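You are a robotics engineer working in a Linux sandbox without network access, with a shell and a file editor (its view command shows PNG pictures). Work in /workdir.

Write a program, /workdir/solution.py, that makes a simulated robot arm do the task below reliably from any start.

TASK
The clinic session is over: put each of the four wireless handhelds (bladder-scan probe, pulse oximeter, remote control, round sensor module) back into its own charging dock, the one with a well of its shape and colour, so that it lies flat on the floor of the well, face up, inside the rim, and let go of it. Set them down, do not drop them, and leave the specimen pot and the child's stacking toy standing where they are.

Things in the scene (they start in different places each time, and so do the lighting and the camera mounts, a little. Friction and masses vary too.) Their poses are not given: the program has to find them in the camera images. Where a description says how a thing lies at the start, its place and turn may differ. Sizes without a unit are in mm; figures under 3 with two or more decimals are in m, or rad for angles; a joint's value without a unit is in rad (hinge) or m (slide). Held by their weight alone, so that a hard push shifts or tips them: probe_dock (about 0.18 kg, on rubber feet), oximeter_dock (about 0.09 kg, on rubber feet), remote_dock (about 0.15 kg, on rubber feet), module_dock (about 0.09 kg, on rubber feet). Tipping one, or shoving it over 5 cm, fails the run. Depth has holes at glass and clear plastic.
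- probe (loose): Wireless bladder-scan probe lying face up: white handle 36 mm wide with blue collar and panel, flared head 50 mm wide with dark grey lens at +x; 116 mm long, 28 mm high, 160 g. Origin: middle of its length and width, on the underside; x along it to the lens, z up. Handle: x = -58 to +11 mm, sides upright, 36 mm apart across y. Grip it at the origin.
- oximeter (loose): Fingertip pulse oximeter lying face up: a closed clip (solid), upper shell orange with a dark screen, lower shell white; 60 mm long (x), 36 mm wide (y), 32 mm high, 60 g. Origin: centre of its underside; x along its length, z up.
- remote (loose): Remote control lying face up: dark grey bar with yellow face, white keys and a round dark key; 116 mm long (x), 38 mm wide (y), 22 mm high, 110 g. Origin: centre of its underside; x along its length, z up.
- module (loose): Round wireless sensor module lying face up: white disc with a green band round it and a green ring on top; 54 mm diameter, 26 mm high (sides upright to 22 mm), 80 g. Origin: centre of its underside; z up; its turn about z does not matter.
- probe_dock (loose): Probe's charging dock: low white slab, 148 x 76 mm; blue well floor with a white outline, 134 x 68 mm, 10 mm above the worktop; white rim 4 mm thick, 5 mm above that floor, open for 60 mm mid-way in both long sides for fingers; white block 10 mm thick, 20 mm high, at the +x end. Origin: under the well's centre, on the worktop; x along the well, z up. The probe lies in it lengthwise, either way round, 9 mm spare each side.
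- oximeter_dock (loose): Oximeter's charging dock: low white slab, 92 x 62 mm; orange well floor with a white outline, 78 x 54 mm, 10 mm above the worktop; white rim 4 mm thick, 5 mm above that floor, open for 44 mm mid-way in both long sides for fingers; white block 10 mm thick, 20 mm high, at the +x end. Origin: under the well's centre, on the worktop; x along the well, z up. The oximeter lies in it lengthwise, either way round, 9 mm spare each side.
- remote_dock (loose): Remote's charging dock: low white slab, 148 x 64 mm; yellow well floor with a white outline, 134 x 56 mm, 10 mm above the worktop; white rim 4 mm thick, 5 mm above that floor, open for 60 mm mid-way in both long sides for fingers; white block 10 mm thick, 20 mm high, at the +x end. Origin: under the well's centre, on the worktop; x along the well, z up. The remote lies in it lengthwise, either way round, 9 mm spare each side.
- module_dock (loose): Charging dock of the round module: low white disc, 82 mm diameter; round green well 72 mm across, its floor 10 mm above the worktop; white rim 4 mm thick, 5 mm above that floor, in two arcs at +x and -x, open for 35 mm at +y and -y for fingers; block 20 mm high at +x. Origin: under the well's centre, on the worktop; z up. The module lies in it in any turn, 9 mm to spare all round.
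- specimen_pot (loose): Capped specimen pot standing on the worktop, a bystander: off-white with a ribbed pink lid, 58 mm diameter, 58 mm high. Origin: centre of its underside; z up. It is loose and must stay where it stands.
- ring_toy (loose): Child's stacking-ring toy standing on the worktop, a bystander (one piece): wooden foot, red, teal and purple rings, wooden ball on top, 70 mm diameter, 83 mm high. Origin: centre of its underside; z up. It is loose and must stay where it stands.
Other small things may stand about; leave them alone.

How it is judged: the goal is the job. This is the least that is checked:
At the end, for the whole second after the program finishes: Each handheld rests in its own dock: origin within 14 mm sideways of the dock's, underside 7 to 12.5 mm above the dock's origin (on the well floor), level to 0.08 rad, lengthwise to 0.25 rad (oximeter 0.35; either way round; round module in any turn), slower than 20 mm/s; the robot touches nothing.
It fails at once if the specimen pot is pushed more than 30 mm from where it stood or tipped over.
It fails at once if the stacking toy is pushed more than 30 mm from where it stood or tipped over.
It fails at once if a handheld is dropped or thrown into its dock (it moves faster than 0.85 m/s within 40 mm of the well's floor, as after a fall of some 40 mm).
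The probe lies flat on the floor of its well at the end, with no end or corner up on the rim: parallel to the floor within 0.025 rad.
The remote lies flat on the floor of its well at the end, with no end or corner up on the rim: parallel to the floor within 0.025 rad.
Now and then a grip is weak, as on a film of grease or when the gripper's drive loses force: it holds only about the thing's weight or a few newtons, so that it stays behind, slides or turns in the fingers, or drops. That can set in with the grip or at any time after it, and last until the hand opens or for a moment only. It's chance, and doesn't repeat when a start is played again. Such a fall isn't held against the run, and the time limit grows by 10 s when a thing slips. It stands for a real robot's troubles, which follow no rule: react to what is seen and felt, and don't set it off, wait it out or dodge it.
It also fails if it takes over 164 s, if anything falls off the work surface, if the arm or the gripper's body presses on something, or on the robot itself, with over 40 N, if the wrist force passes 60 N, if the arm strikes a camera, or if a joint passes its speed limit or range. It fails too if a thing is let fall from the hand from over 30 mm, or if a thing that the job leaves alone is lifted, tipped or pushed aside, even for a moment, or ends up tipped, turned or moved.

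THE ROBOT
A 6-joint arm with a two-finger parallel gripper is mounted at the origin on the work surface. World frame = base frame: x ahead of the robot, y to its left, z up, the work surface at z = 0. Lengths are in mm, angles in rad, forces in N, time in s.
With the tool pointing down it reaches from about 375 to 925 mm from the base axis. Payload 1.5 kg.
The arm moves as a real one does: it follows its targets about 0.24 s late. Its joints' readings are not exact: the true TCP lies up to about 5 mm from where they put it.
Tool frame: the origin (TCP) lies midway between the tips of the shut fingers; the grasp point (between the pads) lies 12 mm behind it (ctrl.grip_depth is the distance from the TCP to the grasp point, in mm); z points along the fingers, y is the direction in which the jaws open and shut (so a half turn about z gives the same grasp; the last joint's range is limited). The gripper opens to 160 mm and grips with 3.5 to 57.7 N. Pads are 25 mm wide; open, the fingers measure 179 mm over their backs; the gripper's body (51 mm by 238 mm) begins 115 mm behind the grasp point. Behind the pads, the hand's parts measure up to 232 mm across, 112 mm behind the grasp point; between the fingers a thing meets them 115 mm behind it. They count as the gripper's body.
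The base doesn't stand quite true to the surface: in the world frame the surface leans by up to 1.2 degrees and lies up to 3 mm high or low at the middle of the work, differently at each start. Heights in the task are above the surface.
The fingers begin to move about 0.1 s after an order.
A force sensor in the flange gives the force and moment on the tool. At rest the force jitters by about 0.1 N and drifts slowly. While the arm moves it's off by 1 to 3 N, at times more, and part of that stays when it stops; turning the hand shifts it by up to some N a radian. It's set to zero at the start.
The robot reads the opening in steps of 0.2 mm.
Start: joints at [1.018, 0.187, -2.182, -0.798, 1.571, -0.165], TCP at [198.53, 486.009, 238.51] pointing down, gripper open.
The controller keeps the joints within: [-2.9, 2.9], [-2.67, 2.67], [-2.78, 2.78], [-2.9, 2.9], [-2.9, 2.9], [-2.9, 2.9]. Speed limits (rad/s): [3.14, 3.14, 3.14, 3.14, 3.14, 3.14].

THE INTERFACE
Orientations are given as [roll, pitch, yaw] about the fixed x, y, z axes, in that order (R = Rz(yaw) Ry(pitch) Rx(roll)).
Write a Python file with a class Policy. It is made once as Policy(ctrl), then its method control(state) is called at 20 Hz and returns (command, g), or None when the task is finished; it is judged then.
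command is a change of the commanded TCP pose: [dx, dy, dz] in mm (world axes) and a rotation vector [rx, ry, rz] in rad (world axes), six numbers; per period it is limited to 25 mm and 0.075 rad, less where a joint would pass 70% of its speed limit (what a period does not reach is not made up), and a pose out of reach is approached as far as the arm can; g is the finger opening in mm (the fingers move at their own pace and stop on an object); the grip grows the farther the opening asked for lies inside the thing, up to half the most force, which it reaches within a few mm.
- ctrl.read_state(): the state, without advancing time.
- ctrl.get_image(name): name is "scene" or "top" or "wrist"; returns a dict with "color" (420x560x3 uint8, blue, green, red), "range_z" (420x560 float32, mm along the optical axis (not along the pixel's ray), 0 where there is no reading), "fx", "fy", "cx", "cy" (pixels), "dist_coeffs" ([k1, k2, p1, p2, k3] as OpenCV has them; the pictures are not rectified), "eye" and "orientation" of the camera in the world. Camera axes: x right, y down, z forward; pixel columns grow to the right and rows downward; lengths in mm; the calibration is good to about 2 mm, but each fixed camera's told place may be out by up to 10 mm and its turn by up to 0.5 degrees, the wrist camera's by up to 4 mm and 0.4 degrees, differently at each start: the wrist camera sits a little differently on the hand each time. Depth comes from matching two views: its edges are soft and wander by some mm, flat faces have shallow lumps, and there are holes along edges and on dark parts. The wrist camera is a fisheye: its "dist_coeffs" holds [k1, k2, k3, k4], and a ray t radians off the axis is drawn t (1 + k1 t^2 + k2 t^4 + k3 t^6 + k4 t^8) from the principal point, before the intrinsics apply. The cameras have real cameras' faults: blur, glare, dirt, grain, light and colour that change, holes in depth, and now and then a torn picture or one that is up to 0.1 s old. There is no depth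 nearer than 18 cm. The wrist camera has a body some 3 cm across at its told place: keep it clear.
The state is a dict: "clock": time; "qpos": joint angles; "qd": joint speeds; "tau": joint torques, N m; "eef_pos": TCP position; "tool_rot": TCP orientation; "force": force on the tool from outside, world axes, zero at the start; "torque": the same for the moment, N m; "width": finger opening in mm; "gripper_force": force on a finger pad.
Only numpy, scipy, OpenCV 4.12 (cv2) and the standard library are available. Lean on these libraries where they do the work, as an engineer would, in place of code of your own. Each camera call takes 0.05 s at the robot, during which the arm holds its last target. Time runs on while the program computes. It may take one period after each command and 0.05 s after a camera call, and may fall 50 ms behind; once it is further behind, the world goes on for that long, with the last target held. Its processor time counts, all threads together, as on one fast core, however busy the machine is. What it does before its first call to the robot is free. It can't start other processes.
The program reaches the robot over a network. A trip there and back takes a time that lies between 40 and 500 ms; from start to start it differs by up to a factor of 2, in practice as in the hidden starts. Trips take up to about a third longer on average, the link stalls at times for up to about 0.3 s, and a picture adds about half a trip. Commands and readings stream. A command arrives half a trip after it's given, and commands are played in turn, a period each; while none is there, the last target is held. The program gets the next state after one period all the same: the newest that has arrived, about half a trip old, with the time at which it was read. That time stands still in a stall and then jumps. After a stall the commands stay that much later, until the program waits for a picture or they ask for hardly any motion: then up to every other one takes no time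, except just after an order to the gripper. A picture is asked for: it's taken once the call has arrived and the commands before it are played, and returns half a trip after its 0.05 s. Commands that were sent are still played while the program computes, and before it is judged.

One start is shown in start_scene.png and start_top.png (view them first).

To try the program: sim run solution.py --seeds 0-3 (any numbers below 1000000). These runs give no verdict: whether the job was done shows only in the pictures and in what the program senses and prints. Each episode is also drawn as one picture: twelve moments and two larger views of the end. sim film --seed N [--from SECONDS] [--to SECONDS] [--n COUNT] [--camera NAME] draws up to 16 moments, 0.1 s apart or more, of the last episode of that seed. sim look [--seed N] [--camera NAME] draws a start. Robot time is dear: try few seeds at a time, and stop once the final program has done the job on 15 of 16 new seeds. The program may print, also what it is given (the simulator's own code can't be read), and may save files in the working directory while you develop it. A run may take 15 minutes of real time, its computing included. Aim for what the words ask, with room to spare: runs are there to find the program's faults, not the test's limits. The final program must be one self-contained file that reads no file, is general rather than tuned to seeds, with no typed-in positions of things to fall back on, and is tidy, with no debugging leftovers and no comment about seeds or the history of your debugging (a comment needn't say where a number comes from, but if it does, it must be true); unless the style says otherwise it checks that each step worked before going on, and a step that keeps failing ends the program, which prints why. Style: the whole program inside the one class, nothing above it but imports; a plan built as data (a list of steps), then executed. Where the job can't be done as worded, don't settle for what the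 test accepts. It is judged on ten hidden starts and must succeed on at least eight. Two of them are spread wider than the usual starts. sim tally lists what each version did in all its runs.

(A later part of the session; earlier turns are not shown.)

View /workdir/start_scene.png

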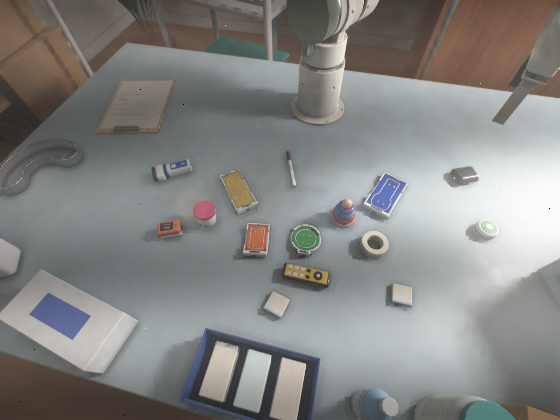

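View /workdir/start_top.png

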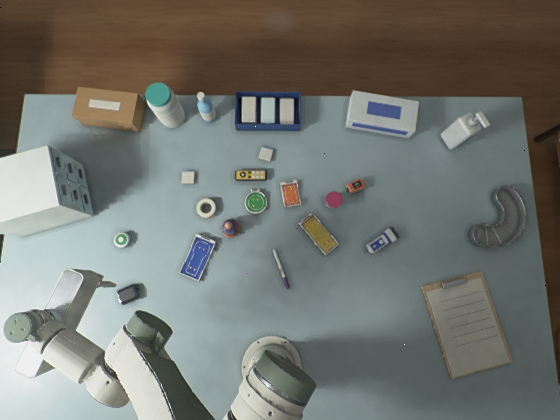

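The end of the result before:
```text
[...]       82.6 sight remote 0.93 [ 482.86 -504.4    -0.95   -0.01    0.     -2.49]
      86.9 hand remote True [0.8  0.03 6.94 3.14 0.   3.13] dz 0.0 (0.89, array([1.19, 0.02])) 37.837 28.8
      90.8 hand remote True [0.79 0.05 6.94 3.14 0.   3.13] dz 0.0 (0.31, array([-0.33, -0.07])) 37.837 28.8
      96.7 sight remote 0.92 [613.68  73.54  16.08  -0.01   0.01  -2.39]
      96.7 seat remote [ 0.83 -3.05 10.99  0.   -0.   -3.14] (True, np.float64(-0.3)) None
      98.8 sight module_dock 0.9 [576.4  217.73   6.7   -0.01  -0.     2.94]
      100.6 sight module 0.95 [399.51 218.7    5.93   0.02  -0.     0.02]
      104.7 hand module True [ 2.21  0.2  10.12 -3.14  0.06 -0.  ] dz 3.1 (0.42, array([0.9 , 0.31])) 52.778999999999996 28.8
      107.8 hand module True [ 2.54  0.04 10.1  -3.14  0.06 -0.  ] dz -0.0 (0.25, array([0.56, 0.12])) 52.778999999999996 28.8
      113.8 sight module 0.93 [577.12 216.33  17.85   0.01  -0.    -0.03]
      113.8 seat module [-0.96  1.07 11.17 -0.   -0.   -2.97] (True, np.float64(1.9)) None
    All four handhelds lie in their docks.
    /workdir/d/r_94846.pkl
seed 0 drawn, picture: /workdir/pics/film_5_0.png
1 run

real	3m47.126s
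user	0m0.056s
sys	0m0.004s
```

View /workdir/pics/film_5_0.png

```bash
cd /workdir; cat > show.py <<'E'
import pickle,sys,cv2,numpy as np
imgs,log,ev,places,cl=pickle.load(open(sys.argv[1],'rb'))
t0,t1=(float(sys.argv[2]),float(sys.argv[3])) if len(sys.argv)>2 else (0,999)
L=[]
for cur,n,im,st in imgs:
    if n!='wrist' or not t0<=st['clock']<=t1:continue
    o=cv2.resize(im['color'][160:290,215:345],None,fx=2,fy=2,interpolation=cv2.INTER_CUBIC)
    cv2.putText(o,'%.1f %s'%(st['clock'],cur),(2,12),0,.45,(0,0,255));L.append(o)
while len(L)%7:L.append(L[0]*0)
cv2.imwrite('d/m.png',np.vstack([np.hstack(L[i:i+7]) for i in range(0,len(L),7)]))
E
cat > tr.py <<'E'
import pickle,sys,numpy as np
np.set_printoptions(precision=1,suppress=True,linewidth=200)
imgs,log,ev,places,cl=pickle.load(open(sys.argv[1],'rb'))
k=int(sys.argv[4]) if len(sys.argv)>4 else 2
for st,g,o,cur in log[::k]:
    if float(sys.argv[2])<st['clock']<float(sys.argv[3]): print('%.2f'%st['clock'],cur[:9],st['eef_pos'],g[:3,3],st['force'],'%.1f %.1f %.1f'%(o,st['width'],st['gripper_force']))
E
python3 show.py d/r_94846.pkl; python3 tr.py d/r_94846.pkl 8.5 22.5; python3 tr.py d/r_94846.pkl 43 52
```

View /workdir/d/m.png

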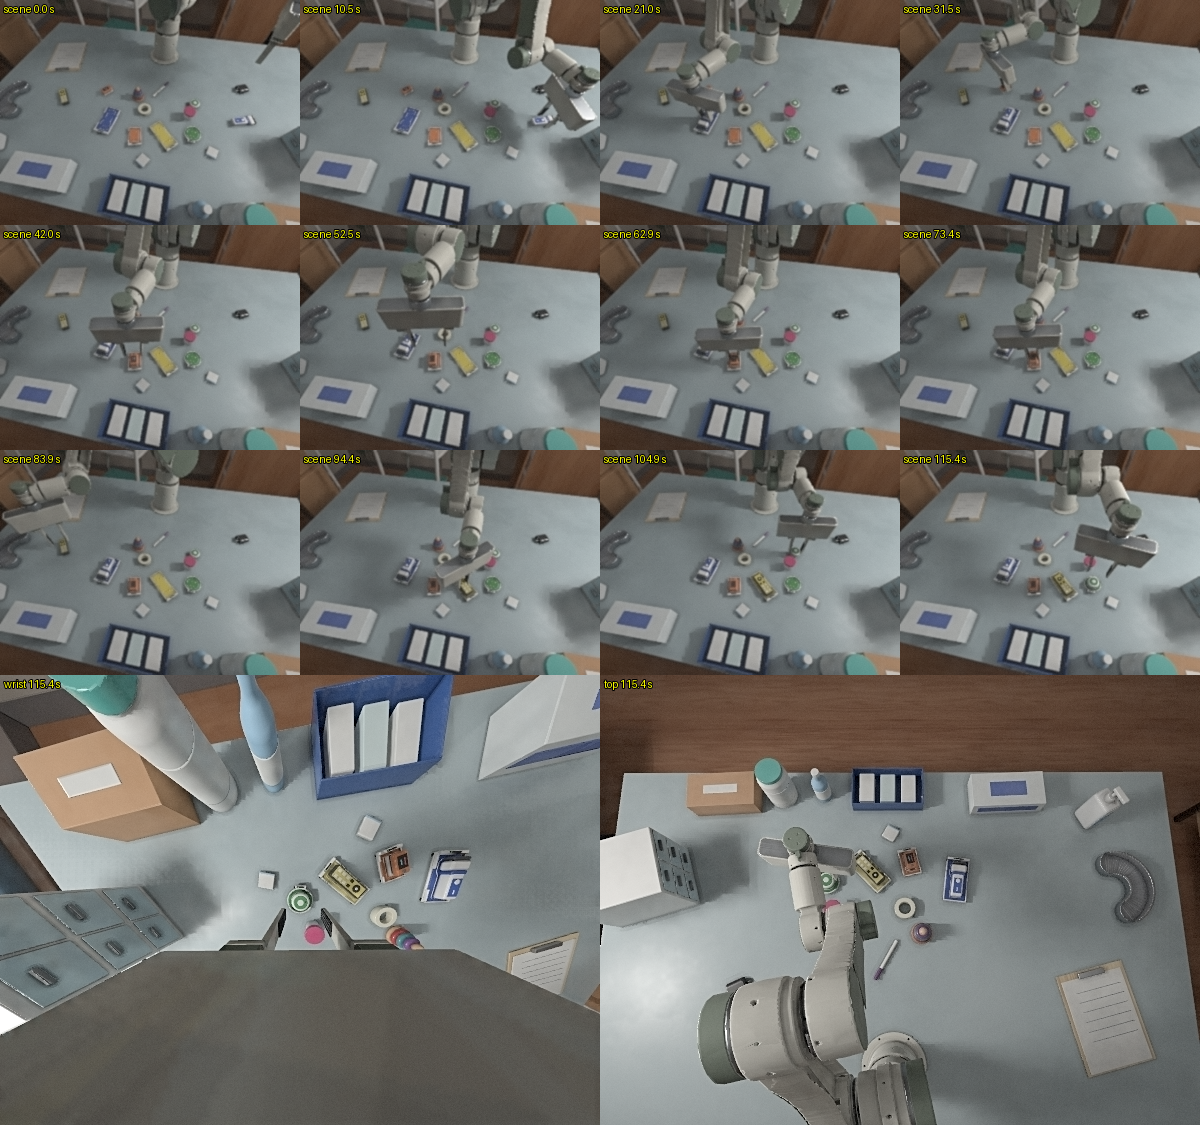

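```text
8.95 grip prob [461.3 460.7 126.4] [461.3 462.2 121.5] [-4.1 -0.5 -0.1] 64.0 64.1 0.0
9.05 grip prob [461.2 460.8 126.4] [461.9 462.4 104.2] [-3.9 -1.  -0.4] 64.0 64.1 0.0
9.15 grip prob [461.1 460.9 126.4] [462.7 462.8  82.4] [-3.8 -0.9 -0.2] 64.0 64.1 0.0
9.25 grip prob [461.1 460.9 126.4] [463.3 463.1  65.1] [-4.  -0.8  0.2] 64.0 64.1 0.0
9.35 grip prob [461.5 461.3 125.1] [463.5 463.2  60.5] [-3.4 -1.   0.3] 64.0 64.1 0.0
9.45 grip prob [463.1 462.6 118.3] [463.5 463.2  60.1] [-3.6 -0.4  1.7] 64.0 64.1 0.0
9.55 grip prob [463.2 462.4 102.4] [463.5 463.2  57.6] [-3.8 -0.4  0.3] 64.0 64.1 0.0
9.65 grip prob [462.6 461.6  83.2] [463.5 463.2  51.9] [-3.4 -1.5 -0.2] 64.0 64.1 0.0
9.75 grip prob [461.5 460.7  68.5] [463.5 463.2  44.2] [-4.3 -1.2 -1.7] 64.0 64.1 0.0
9.84 grip prob [462.1 461.1  63.4] [463.5 463.2  36. ] [-3.7 -0.7 -0.1] 64.0 64.1 0.0
9.95 grip prob [463.4 462.1  61.8] [463.5 463.2  27.9] [-3.9 -0.6  0.6] 64.0 64.1 0.0
10.05 grip prob [464.1 462.6  58.8] [463.5 463.2  21. ] [-4.1 -0.1  0.3] 64.0 64.1 0.0
10.15 grip prob [464.  462.5  52.8] [463.5 463.2  16.9] [-3.5 -0.1  0.1] 64.0 64.1 0.0
10.25 grip prob [463.6 462.2  44.9] [463.5 463.2  15.6] [-4.6 -0.4  0.3] 64.0 64.1 0.0
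10.35 grip prob [463.4 462.1  36.7] [463.5 463.2  15.5] [-3.9 -1.1 -0.3] 64.0 64.1 0.0
10.45 grip prob [463.3 461.9  28.9] [463.5 463.2  15.5] [-4.   0.1 -0.7] 64.0 64.1 0.0
10.55 grip prob [463.1 461.8  22.5] [463.5 463.2  15.5] [-3.7 -0.4 -0.1] 64.0 64.1 0.0
10.65 grip prob [463.1 461.8  18.7] [463.5 463.2  15.5] [-3.5 -0.7  0. ] 64.0 64.1 0.0
10.75 grip prob [463.4 462.   17.3] [463.5 463.2  15.5] [-4.3 -0.4  0.1] 64.0 64.1 0.0
10.85 grip prob [463.6 462.2  16.9] [463.5 463.2  15.5] [-4.  -0.4  0.1] 64.0 64.1 0.0
10.95 grip prob [463.6 462.2  16.7] [463.5 463.2  15.5] [-3.9 -0.4  0.2] 64.0 64.1 0.0
11.05 grip prob [463.6 462.2  16.5] [463.5 463.2  15.5] [-3.8 -0.4  0.1] 24.0 64.1 0.0
11.15 grip prob [463.5 462.2  16.3] [463.5 463.2  15.5] [-4.  -0.5 -0.4] 24.0 64.1 0.0
11.25 grip prob [463.5 462.1  16.1] [463.5 463.2  15.5] [-4.  -0.7 -0.2] 24.0 64.1 0.0
11.35 grip prob [463.5 462.1  16.1] [463.5 463.2  15.5] [-4.2 -0.5 -0.3] 24.0 64.1 0.0
11.45 grip prob [463.4 462.1  16. ] [463.5 463.2  15.5] [-4.4 -0.5 -0.1] 24.0 55.7 0.0
11.55 grip prob [463.4 462.1  16. ] [463.5 463.2  15.5] [-3.8 -0.2 -0. ] 24.0 37.1 0.0
11.65 grip prob [463.4 462.1  16. ] [463.5 463.2  15.5] [-4.2 -0.3  0. ] 24.0 35.9 28.8
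11.75 lift prob [463.4 462.1  16. ] [463.5 463.2  15.9] [-4.1 -0.9  0. ] 24.0 35.9 28.8
11.85 lift prob [463.4 462.1  16. ] [463.5 463.2  19.9] [-4.4 -0.7  0.2] 24.0 35.9 28.8
11.95 lift prob [463.4 462.1  16. ] [463.5 463.2  27.5] [-4.2 -0.8 -0.2] 24.0 35.9 28.8
12.05 lift prob [463.4 462.1  16. ] [463.5 463.2  35.2] [-4.6 -0.7  0.1] 24.0 35.9 28.8
12.15 lift prob [463.4 462.1  16. ] [463.5 463.2  39.2] [-4.2 -0.7  0.2] 24.0 35.9 28.8
12.24 lift prob [463.  461.7  16.1] [463.5 463.2  39.5] [-3.9 -0.2 -2.8] 24.0 35.9 28.8
12.35 lift prob [462.6 461.4  20.2] [463.5 463.2  39.5] [-3.8 -0.3 -3. ] 24.0 35.9 28.8
12.45 lift prob [463.5 462.1  28. ] [463.5 463.2  39.5] [-4.4 -0.5 -2. ] 24.0 35.9 28.8
12.55 lift prob [464.2 462.6  35. ] [463.5 463.2  39.5] [-3.8 -0.1 -1.3] 24.0 35.9 28.8
12.65 lift prob [464.2 462.6  38.5] [463.5 463.2  39.5] [-3.6 -0.3 -1.8] 24.0 35.9 28.8
13.53 carry pro [463.3 462.   39.9] [463.5 463.2  42.2] [-3.6 -0.8 -2.1] 24.0 35.9 28.8
13.62 carry pro [463.3 462.   39.9] [463.5 463.2  51.7] [-3.8 -0.6 -2.4] 24.0 35.9 28.8
13.72 carry pro [463.3 462.   39.9] [463.5 463.2  58. ] [-4.3 -0.8 -2.3] 24.0 35.9 28.8
13.82 carry pro [463.3 462.   39.9] [463.7 463.   58.5] [-3.7 -0.5 -2.2] 24.0 35.9 28.8
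13.93 carry pro [463.  461.7  40.4] [466.6 459.6  58.5] [-3.9 -0.8 -2.6] 24.0 35.9 28.8
14.03 carry pro [462.8 461.5  44.4] [476.3 448.4  58.5] [-4.3 -0.7 -3.5] 24.0 35.9 28.8
14.12 carry pro [463.8 462.4  52.2] [491.9 429.   58.3] [-3.9 -0.2 -2. ] 24.0 35.9 28.8
14.22 carry pro [464.6 462.9  57.5] [509.4 405.7  58.1] [-3.8  0.1 -1.6] 24.0 35.9 28.8
14.32 carry pro [463.9 462.   58.4] [525.8 381.2  57.8] [-4.6  0.6 -2.5] 24.0 35.9 28.8
14.43 carry pro [467.7 456.6  58.2] [541.2 356.1  57.5] [-5.3  0.7 -2.7] 24.0 35.9 28.8
14.53 carry pro [477.7 444.6  58.1] [555.4 330.3  57.3] [-4.5  1.4 -1.5] 24.0 35.9 28.8
14.62 carry pro [492.4 426.1  57.9] [568.4 303.9  57. ] [-3.7 -0.1 -2.6] 24.0 35.9 28.8
14.72 carry pro [508.5 404.6  57.8] [580.2 276.9  56.7] [-3.2 -0.5 -2. ] 24.0 35.9 28.8
14.82 carry pro [523.2 383.1  57.6] [590.7 249.4  56.5] [-3.   0.6 -2. ] 24.0 35.9 28.8
14.92 carry pro [538.5 358.5  57.4] [600.  221.5  56.2] [-2.  -0.4 -3. ] 24.0 35.9 28.8
15.03 carry pro [553.9 330.8  57.1] [607.9 193.1  55.9] [-2.1 -0.1 -2.6] 24.0 35.9 28.8
15.12 carry pro [567.  304.5  56.9] [614.5 164.5  55.7] [-1.8  0.8 -2.2] 24.0 35.9 28.8
15.22 carry pro [578.9 277.6  56.6] [619.9 135.5  55.4] [-0.4  1.  -2.1] 24.0 35.9 28.8
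15.32 carry pro [589.5 250.2  56.4] [623.8 106.3  55.1] [-1.   0.7 -3. ] 24.0 35.9 28.8
15.43 carry pro [598.9 222.3  56.1] [626.4  77.   54.9] [ 1.5  0.2 -1.8] 24.0 35.9 28.8
15.53 carry pro [607.  194.   55.9] [627.7  47.6  54.6] [ 0.5 -0.1 -2.8] 24.0 35.9 28.8
15.62 carry pro [613.7 165.4  55.6] [627.5  18.1  54.3] [ 2.5  0.3 -2.4] 24.0 35.9 28.8
15.72 carry pro [618.7 138.8  55.4] [625.9 -11.3  54.1] [ 2.  -0.1 -1.7] 24.0 35.9 28.8
15.82 carry pro [623.2 107.2  55.1] [623.  -40.6  53.8] [ 2.1 -0.4 -2.3] 24.0 35.9 28.8
15.93 carry pro [625.9  77.9  54.9] [618.7 -69.7  53.6] [ 3.  -0.4 -3.5] 24.0 35.9 28.8
16.02 carry pro [627.3  48.5  54.7] [613.  -98.6  53.4] [ 3.2 -2.2 -2.1] 24.0 35.9 28.8
16.12 carry pro [627.2  19.   54.4] [ 606.  -127.2   53.1] [ 3.6 -1.4 -2.9] 24.0 35.9 28.8
16.23 carry pro [625.8 -10.5  54.2] [ 597.6 -155.4   52.9] [ 4.  -2.1 -2.7] 24.0 35.9 28.8
16.32 carry pro [623.  -39.8  54. ] [ 588.4 -181.7   52.7] [ 3.9 -2.3 -2.2] 24.0 35.9 28.8
16.43 carry pro [618.8 -68.9  53.8] [ 580.9 -200.6   52.5] [ 3.1 -3.6 -2.1] 24.0 35.9 28.8
16.52 carry pro [613.2 -97.8  53.5] [ 577.4 -209.    52.5] [ 3.9 -2.3 -1.8] 24.0 35.9 28.8
16.62 carry pro [ 606.3 -126.4   53.3] [ 576.8 -210.5   52.5] [ 4.1 -3.1 -2.9] 24.0 35.9 28.8
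16.73 set_down  [ 598.1 -154.3   53.1] [ 576.8 -210.5   52.5] [ 4.4 -3.3 -2.5] 24.0 35.9 28.8
16.82 set_down  [ 589.6 -179.1   52.9] [ 576.8 -210.5   52.5] [ 4.7 -4.8 -1.4] 24.0 35.9 28.8
16.93 set_down  [ 582.8 -196.9   52.8] [ 576.8 -210.5   52.5] [ 4.2 -6.4 -2.7] 24.0 35.9 28.8
17.02 set_down  [ 579.3 -205.6   52.8] [ 576.8 -210.5   52.5] [ 3.6 -5.5 -1.6] 24.0 35.9 28.8
17.12 set_down  [ 578.  -208.6   52.8] [ 576.8 -210.5   52.1] [ 4.1 -5.1 -1.8] 24.0 35.9 28.8
17.60 set_down  [ 576.9 -211.1   52.9] [ 576.9 -210.5   47.1] [ 4.  -5.5 -3. ] 24.0 35.9 28.8
17.71 set_down  [ 576.8 -211.3   52.9] [ 577.1 -210.5   37.7] [ 3.7 -5.4 -2.9] 24.0 35.9 28.8
17.81 set_down  [ 576.8 -211.5   52.9] [ 577.2 -210.6   29.8] [ 3.9 -4.9 -2.9] 24.0 35.9 28.8
17.91 set_down  [ 576.9 -211.6   53. ] [ 577.2 -210.6   27.8] [ 3.8 -4.9 -3. ] 24.0 35.9 28.8
18.01 set_down  [ 577.9 -212.1   52.2] [ 577.2 -210.6   27.8] [ 4.6 -5.1 -0.8] 24.0 35.9 28.8
18.11 set_down  [ 577.  -211.6   45.7] [ 577.2 -210.6   27.8] [ 4.1 -4.9 -2. ] 24.0 35.9 28.8
18.21 set_down  [ 576.1 -211.2   37.2] [ 577.2 -210.6   27.8] [ 3.2 -5.2 -3. ] 24.0 35.9 28.8
18.31 set_down  [ 575.9 -211.1   31.2] [ 577.2 -210.6   27.8] [ 4.2 -5.6 -2.5] 24.0 35.9 28.8
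18.41 set_down  [ 576.5 -211.4   29.2] [ 577.2 -210.6   27.8] [ 4.2 -5.3 -2.2] 24.0 35.9 28.8
18.50 set_down  [ 577.1 -211.8   29. ] [ 577.2 -210.6   27.8] [ 4.1 -5.6 -1.7] 24.0 35.9 28.8
18.61 set_down  [ 577.4 -211.9   28.9] [ 577.2 -210.6   27.8] [ 4.  -5.5 -1.7] 24.0 35.9 28.8
18.71 set_down  [ 577.3 -211.9   28.7] [ 577.2 -210.6   27.4] [ 4.2 -4.9 -1.7] 24.0 35.9 28.8
18.81 set_down  [ 577.3 -211.9   28.5] [ 577.2 -210.6   26.7] [ 4.4 -5.  -1.7] 24.0 35.9 28.8
18.91 set_down  [ 577.2 -211.8   28.4] [ 577.2 -210.6   26. ] [ 4.5 -5.2 -2. ] 24.0 35.9 28.8
19.01 set_down  [ 577.2 -211.8   28.3] [ 577.2 -210.6   25.3] [ 4.2 -5.2 -2.4] 24.0 35.9 28.8
19.11 set_down  [ 577.2 -211.8   28.2] [ 577.2 -210.6   24.6] [ 4.5 -5.5 -1.7] 24.0 35.9 28.8
19.21 set_down  [ 577.1 -211.8   27.7] [ 577.2 -210.6   23.9] [ 4.2 -5.1 -2.2] 24.0 35.9 28.8
19.31 set_down  [ 577.1 -211.8   27.1] [ 577.2 -210.6   23.2] [ 4.2 -5.  -2.2] 24.0 35.9 28.8
19.41 set_down  [ 577.1 -211.8   26.4] [ 577.2 -210.6   22.5] [ 4.  -5.  -2.1] 24.0 35.9 28.8
19.51 set_down  [ 577.1 -211.8   25.7] [ 577.2 -210.6   21.8] [ 4.3 -5.2 -2.1] 24.0 35.9 28.8
19.61 set_down  [ 577.1 -211.8   25. ] [ 577.2 -210.6   21.1] [ 4.6 -4.5 -2.3] 24.0 35.9 28.8
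19.71 set_down  [ 577.1 -211.8   24.4] [ 577.2 -210.6   20.4] [ 4.1 -4.8 -1.5] 24.0 35.9 28.8
19.81 set_down  [ 577.1 -211.8   23.7] [ 577.2 -210.6   19.7] [ 4.8 -4.9 -2.1] 24.0 35.9 28.8
19.91 set_down  [ 577.1 -211.8   23. ] [ 577.2 -210.6   19. ] [ 4.3 -5.  -2. ] 24.0 35.9 28.8
20.01 set_down  [ 577.1 -211.8   22.3] [ 577.2 -210.6   18.3] [ 4.  -4.8 -2.2] 24.0 35.9 28.8
20.11 set_down  [ 577.1 -211.8   21.6] [ 577.2 -210.6   17.6] [ 4.7 -5.1 -1.9] 24.0 35.9 28.8
20.21 set_down  [ 577.1 -211.8   20.9] [ 577.2 -210.6   16.9] [ 4.2 -4.7 -2.1] 24.0 35.9 28.8
20.31 set_down  [ 577.1 -211.8   20.2] [ 577.2 -210.6   16.2] [ 4.1 -4.6 -2.1] 24.0 35.9 28.8
20.41 set_down  [ 577.1 -211.8   19.5] [ 577.2 -210.6   15.5] [ 4.  -4.8 -2. ] 24.0 35.9 28.8
20.50 set_down  [ 577.1 -211.8   18.8] [ 577.2 -210.6   14.8] [ 4.8 -5.2 -2.2] 24.0 35.9 28.8
20.61 set_down  [ 577.6 -212.    18.6] [ 577.2 -210.6   18.6] [ 3.2 -4.4  3. ] 24.0 35.9 28.8
20.71 set_down  [ 578.1 -212.3   18.6] [ 577.2 -210.6   18.6] [ 1.6 -3.3  7.1] 54.0 35.9 28.8
20.81 set_down  [ 578.7 -212.5   18.6] [ 577.2 -210.6   18.6] [-0.5 -3.  11.9] 54.0 35.9 28.8
20.91 set_down  [ 579.2 -212.8   18.6] [ 577.2 -210.6   18.6] [-1.5 -2.4 15.6] 54.0 35.9 28.8
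21.01 set_down  [ 579.1 -212.8   18.2] [ 577.2 -210.6   18.6] [ 4.4 -5.2  0.2] 54.0 37.4 0.0
21.11 confirm p [ 577.5 -212.    17.3] [ 577.2 -210.6   18.9] [ 4.4 -5.2 -0.3] 54.0 50.4 0.0
21.21 confirm p [ 578.1 -212.4   18.7] [ 577.2 -210.6   22.7] [ 4.  -5.1 -0. ] 54.0 53.5 0.0
21.31 confirm p [ 577.8 -212.1   19. ] [ 577.2 -210.6   35.2] [ 3.8 -4.9 -0.5] 54.0 54.0 0.0
21.41 confirm p [ 577.4 -212.    19. ] [ 577.2 -210.6   56.3] [ 3.8 -4.4  0.4] 54.0 54.0 0.0
21.51 confirm p [ 577.2 -211.9   19. ] [ 577.2 -210.6   80.7] [ 4.1 -4.5 -0.4] 54.0 54.0 0.0
21.61 confirm p [ 576.6 -211.6   20. ] [ 577.2 -210.6  101.8] [ 4.2 -4.9 -1.4] 54.0 54.0 0.0
21.71 confirm p [ 575.9 -211.2   25.2] [ 577.2 -210.6  114.3] [ 3.9 -5.  -2.1] 54.0 54.0 0.0
21.81 confirm p [ 576.1 -211.3   38.2] [ 577.2 -210.6  118.1] [ 4.4 -4.9 -1.7] 54.0 54.0 0.0
21.91 confirm p [ 576.9 -211.8   57.8] [ 577.8 -210.2  118.3] [ 4.2 -5.2  0.1] 54.0 54.0 0.0
22.01 confirm p [ 577.3 -211.9   79.6] [ 581.4 -207.2  118.4] [ 4.2 -4.3  0.3] 54.0 54.0 0.0
22.11 confirm p [ 577.8 -212.1   98.6] [ 583.4 -205.5  118.4] [ 4.4 -5.5  0.5] 54.0 54.0 0.0
22.21 confirm p [ 578.1 -212.3  111.1] [ 583.4 -205.5  118.4] [ 4.4 -5.   0.3] 54.0 54.0 0.0
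22.31 confirm p [ 577.4 -212.   115.7] [ 583.4 -205.5  118.4] [ 4.2 -5.1  0.1] 54.0 54.0 0.0
22.41 confirm p [ 577.8 -210.4  116.3] [ 583.4 -205.5  118.4] [ 4.3 -5.1 -0.6] 54.0 54.0 0.0
43.04 grip oxim [640.3 -58.6  22.6] [640.6 -57.4  20.3] [ 3.4 -2.9 -0.3] 64.0 64.1 0.0
43.14 grip oxim [640.6 -58.6  21.8] [640.6 -57.4  20.3] [ 3.9 -2.7  0.1] 64.0 64.1 0.0
43.24 grip oxim [640.8 -58.7  21.6] [640.6 -57.4  20.3] [ 3.6 -3.2 -0. ] 64.0 64.1 0.0
43.34 grip oxim [640.8 -58.7  21.3] [640.6 -57.4  20.3] [ 3.5 -3.2 -0.1] 64.0 64.1 0.0
43.44 grip oxim [640.7 -58.6  21.1] [640.6 -57.4  20.3] [ 3.8 -3.  -0.2] 24.0 64.1 0.0
43.54 grip oxim [640.6 -58.6  21. ] [640.6 -57.4  20.3] [ 3.9 -3.  -0.1] 24.0 64.1 0.0
43.63 grip oxim [640.6 -58.6  20.9] [640.6 -57.4  20.3] [ 3.6 -3.2 -0. ] 24.0 64.1 0.0
43.74 grip oxim [640.6 -58.6  20.8] [640.6 -57.4  20.3] [ 3.5 -3.   0.1] 24.0 62.4 0.0
43.84 grip oxim [640.6 -58.6  20.8] [640.6 -57.4  20.3] [ 3.4 -2.9  0.2] 24.0 46.8 0.0
43.94 grip oxim [640.5 -58.6  20.7] [640.6 -57.4  20.3] [ 3.8 -3.1 -0.2] 24.0 35.9 28.8
44.04 grip oxim [640.5 -58.6  20.7] [640.6 -57.4  20.3] [ 3.9 -3.3  0.1] 24.0 35.9 28.9
44.14 grip oxim [640.6 -58.7  20.8] [640.6 -57.4  20.3] [ 3.9 -2.9  0.1] 54.0 35.9 2.0
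44.24 grip oxim [640.6 -58.7  20.8] [640.6 -57.4  20.3] [ 3.8 -3.4  0.3] 54.0 35.9 1.4
44.34 grip oxim [640.6 -58.7  20.8] [640.6 -57.4  20.3] [ 3.8 -3.1 -0.2] 54.0 35.9 1.4
44.44 grip oxim [640.6 -58.7  20.8] [640.6 -57.4  20.3] [ 3.9 -2.9 -0.4] 54.0 37.4 0.0
44.54 grip oxim [640.5 -58.7  20.7] [640.6 -57.4  20.5] [ 3.9 -3.4 -0.4] 54.0 50.6 0.0
44.64 grip oxim [640.5 -58.7  20.7] [640.6 -57.4  24.3] [ 3.8 -3.1 -0.2] 54.0 53.5 0.0
44.74 grip oxim [640.5 -58.7  20.7] [640.6 -57.4  36.6] [ 3.4 -3.2 -0.6] 54.0 54.0 0.0
44.84 grip oxim [640.5 -58.7  20.7] [640.6 -57.4  57.4] [ 3.7 -2.9 -0.4] 54.0 54.0 0.0
44.94 grip oxim [640.5 -58.7  20.7] [640.6 -57.4  81.5] [ 3.8 -3.1 -0.1] 54.0 54.0 0.0
45.04 grip oxim [640.1 -58.6  21.2] [640.6 -57.4 102.4] [ 4.1 -3.3 -1.3] 54.0 54.0 0.0
45.14 grip oxim [639.4 -58.4  26.3] [640.6 -57.4 114.7] [ 3.2 -3.4 -1.4] 54.0 54.0 0.0
45.24 grip oxim [639.5 -58.5  39.4] [640.6 -57.4 118.4] [ 3.  -3.9 -1.3] 54.0 54.0 0.0
45.34 sight_han [640.6 -58.7  59. ] [640.6 -57.4 118.7] [ 3.9 -2.5 -1.1] 64.0 54.0 0.0
45.44 sight_han [641.  -58.8  80.4] [640.6 -57.4 118.7] [ 3.6 -3.4 -0.6] 64.0 54.0 0.0
45.54 sight_han [641.6 -58.9  99.3] [640.6 -57.4 118.7] [ 3.6 -4.2 -0. ] 64.0 54.0 0.0
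45.64 sight_han [641.9 -58.9 111.6] [640.6 -57.4 118.7] [ 3.6 -2.6  0.6] 64.0 54.0 0.0
45.74 sight_han [640.9 -58.8 115.9] [640.6 -57.4 118.7] [ 3.7 -3.1  0.2] 64.0 60.7 0.0
46.38 grip oxim [640.3 -58.6 118.8] [640.6 -57.6 114.2] [ 3.9 -3.3 -0.4] 64.0 64.1 0.0
46.48 grip oxim [640.4 -58.6 118.9] [640.7 -58.2  97.3] [ 3.4 -3.5 -0.5] 64.0 64.1 0.0
46.58 grip oxim [640.4 -58.6 119. ] [640.8 -59.   76.9] [ 3.9 -3.  -0.4] 64.0 64.1 0.0
46.67 grip oxim [640.4 -58.6 119. ] [640.9 -59.4  66.2] [ 3.6 -3.  -0.7] 64.0 64.1 0.0
46.77 grip oxim [641.5 -58.7 118.7] [640.9 -59.4  65.3] [ 3.2 -2.8  0.5] 64.0 64.1 0.0
46.88 grip oxim [643.7 -59.4 112.3] [640.9 -59.4  64. ] [ 3.8 -2.4  2.1] 64.0 64.1 0.0
46.97 grip oxim [642.1 -59.7  96.8] [640.9 -59.4  59.9] [ 3.6 -2.3 -0.6] 64.0 64.1 0.0
47.08 grip oxim [640.  -60.   78.7] [640.9 -59.4  53. ] [ 3.5 -3.4 -0.5] 64.0 64.1 0.0
47.17 grip oxim [639.7 -60.2  70. ] [640.9 -59.4  44.9] [ 3.5 -3.3 -0.7] 64.0 64.1 0.0
47.27 grip oxim [641.2 -60.6  67.9] [640.9 -59.4  36.7] [ 3.5 -2.6  0.2] 64.0 64.1 0.0
47.38 grip oxim [642.1 -60.8  65.9] [640.9 -59.4  29. ] [ 3.7 -2.9  0.7] 64.0 64.1 0.0
47.48 grip oxim [642.  -60.7  61. ] [640.9 -59.4  23.3] [ 3.4 -3.5  0.3] 64.0 64.1 0.0
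47.58 grip oxim [641.4 -60.7  53.8] [640.9 -59.4  20.8] [ 3.8 -3.4  0.3] 64.0 64.1 0.0
47.67 grip oxim [640.7 -60.6  45.5] [640.9 -59.4  20.4] [ 3.8 -3.1  0. ] 64.0 64.1 0.0
47.77 grip oxim [639.9 -60.4  37. ] [640.9 -59.4  20.4] [ 3.5 -3.2 -0.2] 64.0 64.1 0.0
47.88 grip oxim [639.9 -60.4  29.9] [640.9 -59.4  20.4] [ 4.4 -2.3 -0.2] 64.0 64.1 0.0
47.98 grip oxim [640.1 -60.5  25. ] [640.9 -59.4  20.4] [ 4.1 -2.7 -0.8] 64.0 64.1 0.0
48.08 grip oxim [640.4 -60.5  22.6] [640.9 -59.4  20.4] [ 3.6 -3.1 -0.4] 64.0 64.1 0.0
48.17 grip oxim [640.8 -60.6  21.9] [640.9 -59.4  20.4] [ 3.8 -3.3 -0.2] 64.0 64.1 0.0
48.27 grip oxim [641.  -60.7  21.6] [640.9 -59.4  20.4] [ 3.2 -3.1  0.2] 64.0 64.1 0.0
48.38 grip oxim [641.  -60.7  21.4] [640.9 -59.4  20.4] [ 3.5 -3.2  0.4] 64.0 64.1 0.0
48.48 grip oxim [640.9 -60.7  21.2] [640.9 -59.4  20.4] [ 3.6 -3.3 -0.1] 24.0 64.1 0.0
48.58 grip oxim [640.9 -60.6  21. ] [640.9 -59.4  20.4] [ 3.8 -3.6  0.1] 24.0 64.1 0.0
48.67 grip oxim [640.8 -60.6  20.9] [640.9 -59.4  20.4] [ 4.  -3.4  0.2] 24.0 64.1 0.0
48.77 grip oxim [640.8 -60.6  20.8] [640.9 -59.4  20.4] [ 3.8 -3.2 -0.2] 24.0 62.4 0.0
48.88 grip oxim [640.8 -60.6  20.8] [640.9 -59.4  20.4] [ 3.4 -2.9  0.2] 24.0 46.8 0.0
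48.98 grip oxim [640.8 -60.5  20.8] [640.9 -59.4  20.4] [ 4. -3. -0.] 24.0 35.9 28.8
49.08 grip oxim [640.8 -60.5  20.8] [640.9 -59.4  20.4] [ 4.  -3.1  0.5] 24.0 35.9 28.8
49.17 lift oxim [640.8 -60.5  20.8] [640.9 -59.4  22. ] [ 3.8 -2.5  0.1] 24.0 35.9 28.8
49.27 lift oxim [640.8 -60.5  20.8] [640.9 -59.4  28.4] [ 3.6 -3.1  0.2] 24.0 35.9 28.8
49.38 lift oxim [640.8 -60.5  20.8] [640.9 -59.4  36.4] [ 3.9 -2.9  0.5] 24.0 35.9 28.8
49.48 lift oxim [640.8 -60.5  20.8] [640.9 -59.4  42.7] [ 3.8 -3.   0.1] 24.0 35.9 28.8
49.58 lift oxim [640.7 -60.5  20.8] [640.9 -59.4  44.4] [ 4.  -3.  -0.7] 24.0 35.9 28.8
49.67 lift oxim [640.3 -60.5  22.9] [640.9 -59.4  44.4] [ 4.3 -3.  -1.7] 24.0 35.9 28.8
49.77 lift oxim [641.  -60.6  29.4] [640.9 -59.4  44.4] [ 4.1 -3.1 -1.4] 24.0 35.9 28.8
49.87 lift oxim [641.5 -60.7  36.2] [640.9 -59.4  44.4] [ 4.  -3.2 -0.8] 24.0 35.9 28.8
49.98 lift oxim [642.  -60.8  42.1] [640.9 -59.4  44.4] [ 3.8 -3.4 -0.2] 24.0 35.9 28.8
50.08 carry oxi [641.4 -60.7  43.8] [640.9 -59.4  44.7] [ 4.3 -3.  -1.4] 24.0 35.9 28.8
50.73 carry oxi [641.5 -60.2  45.4] [640.9 -59.4  48.8] [ 2.4 -0.4  9. ] 24.0 32.1 6.8
50.92 carry oxi [641.8 -61.1  46. ] [640.9 -59.4  52.8] [ 3.6 -3.1  2.8] 24.0 24.1 1.4
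51.02 carry oxi [641.8 -61.1  46. ] [640.9 -59.4  53.2] [ 3.8 -3.1  3.3] 24.0 24.1 1.9
51.12 carry oxi [641.8 -61.1  46. ] [640.9 -59.4  53.2] [ 3.2 -3.4  4.1] 24.0 24.1 2.0
51.22 carry oxi [641.2 -61.   46.1] [640.9 -59.4  54.1] [ 4.4 -3.2  1.5] 24.0 24.1 0.8
51.32 carry oxi [639.8 -60.5  47.2] [640.9 -59.4  65. ] [ 3.7 -3.1 -1.1] 24.0 24.1 0.0
51.42 carry oxi [640.9 -60.7  51.2] [640.9 -59.4  85.9] [ 3.8 -3.   0.3] 24.0 24.1 0.0
51.51 carry oxi [641.  -60.7  52.8] [640.9 -59.4 106.8] [ 4.  -2.7 -0.1] 24.0 24.1 0.0
51.62 carry oxi [640.5 -60.6  53.4] [640.9 -59.4 117.7] [ 4.2 -2.8 -0.6] 24.0 24.1 0.0
51.72 sight_han [639.  -60.4  56.8] [640.9 -59.5 120.1] [ 3.4 -3.6 -1.8] 120.0 24.1 0.0
51.81 sight_han [639.  -60.3  67.9] [641.2 -60.  138.4] [ 4.3 -3.3 -1.6] 120.0 24.1 0.0
51.92 sight_han [640.1 -60.5  87.3] [641.6 -60.9 165.9] [ 3.2 -3.2 -0.8] 120.0 24.1 0.0
```

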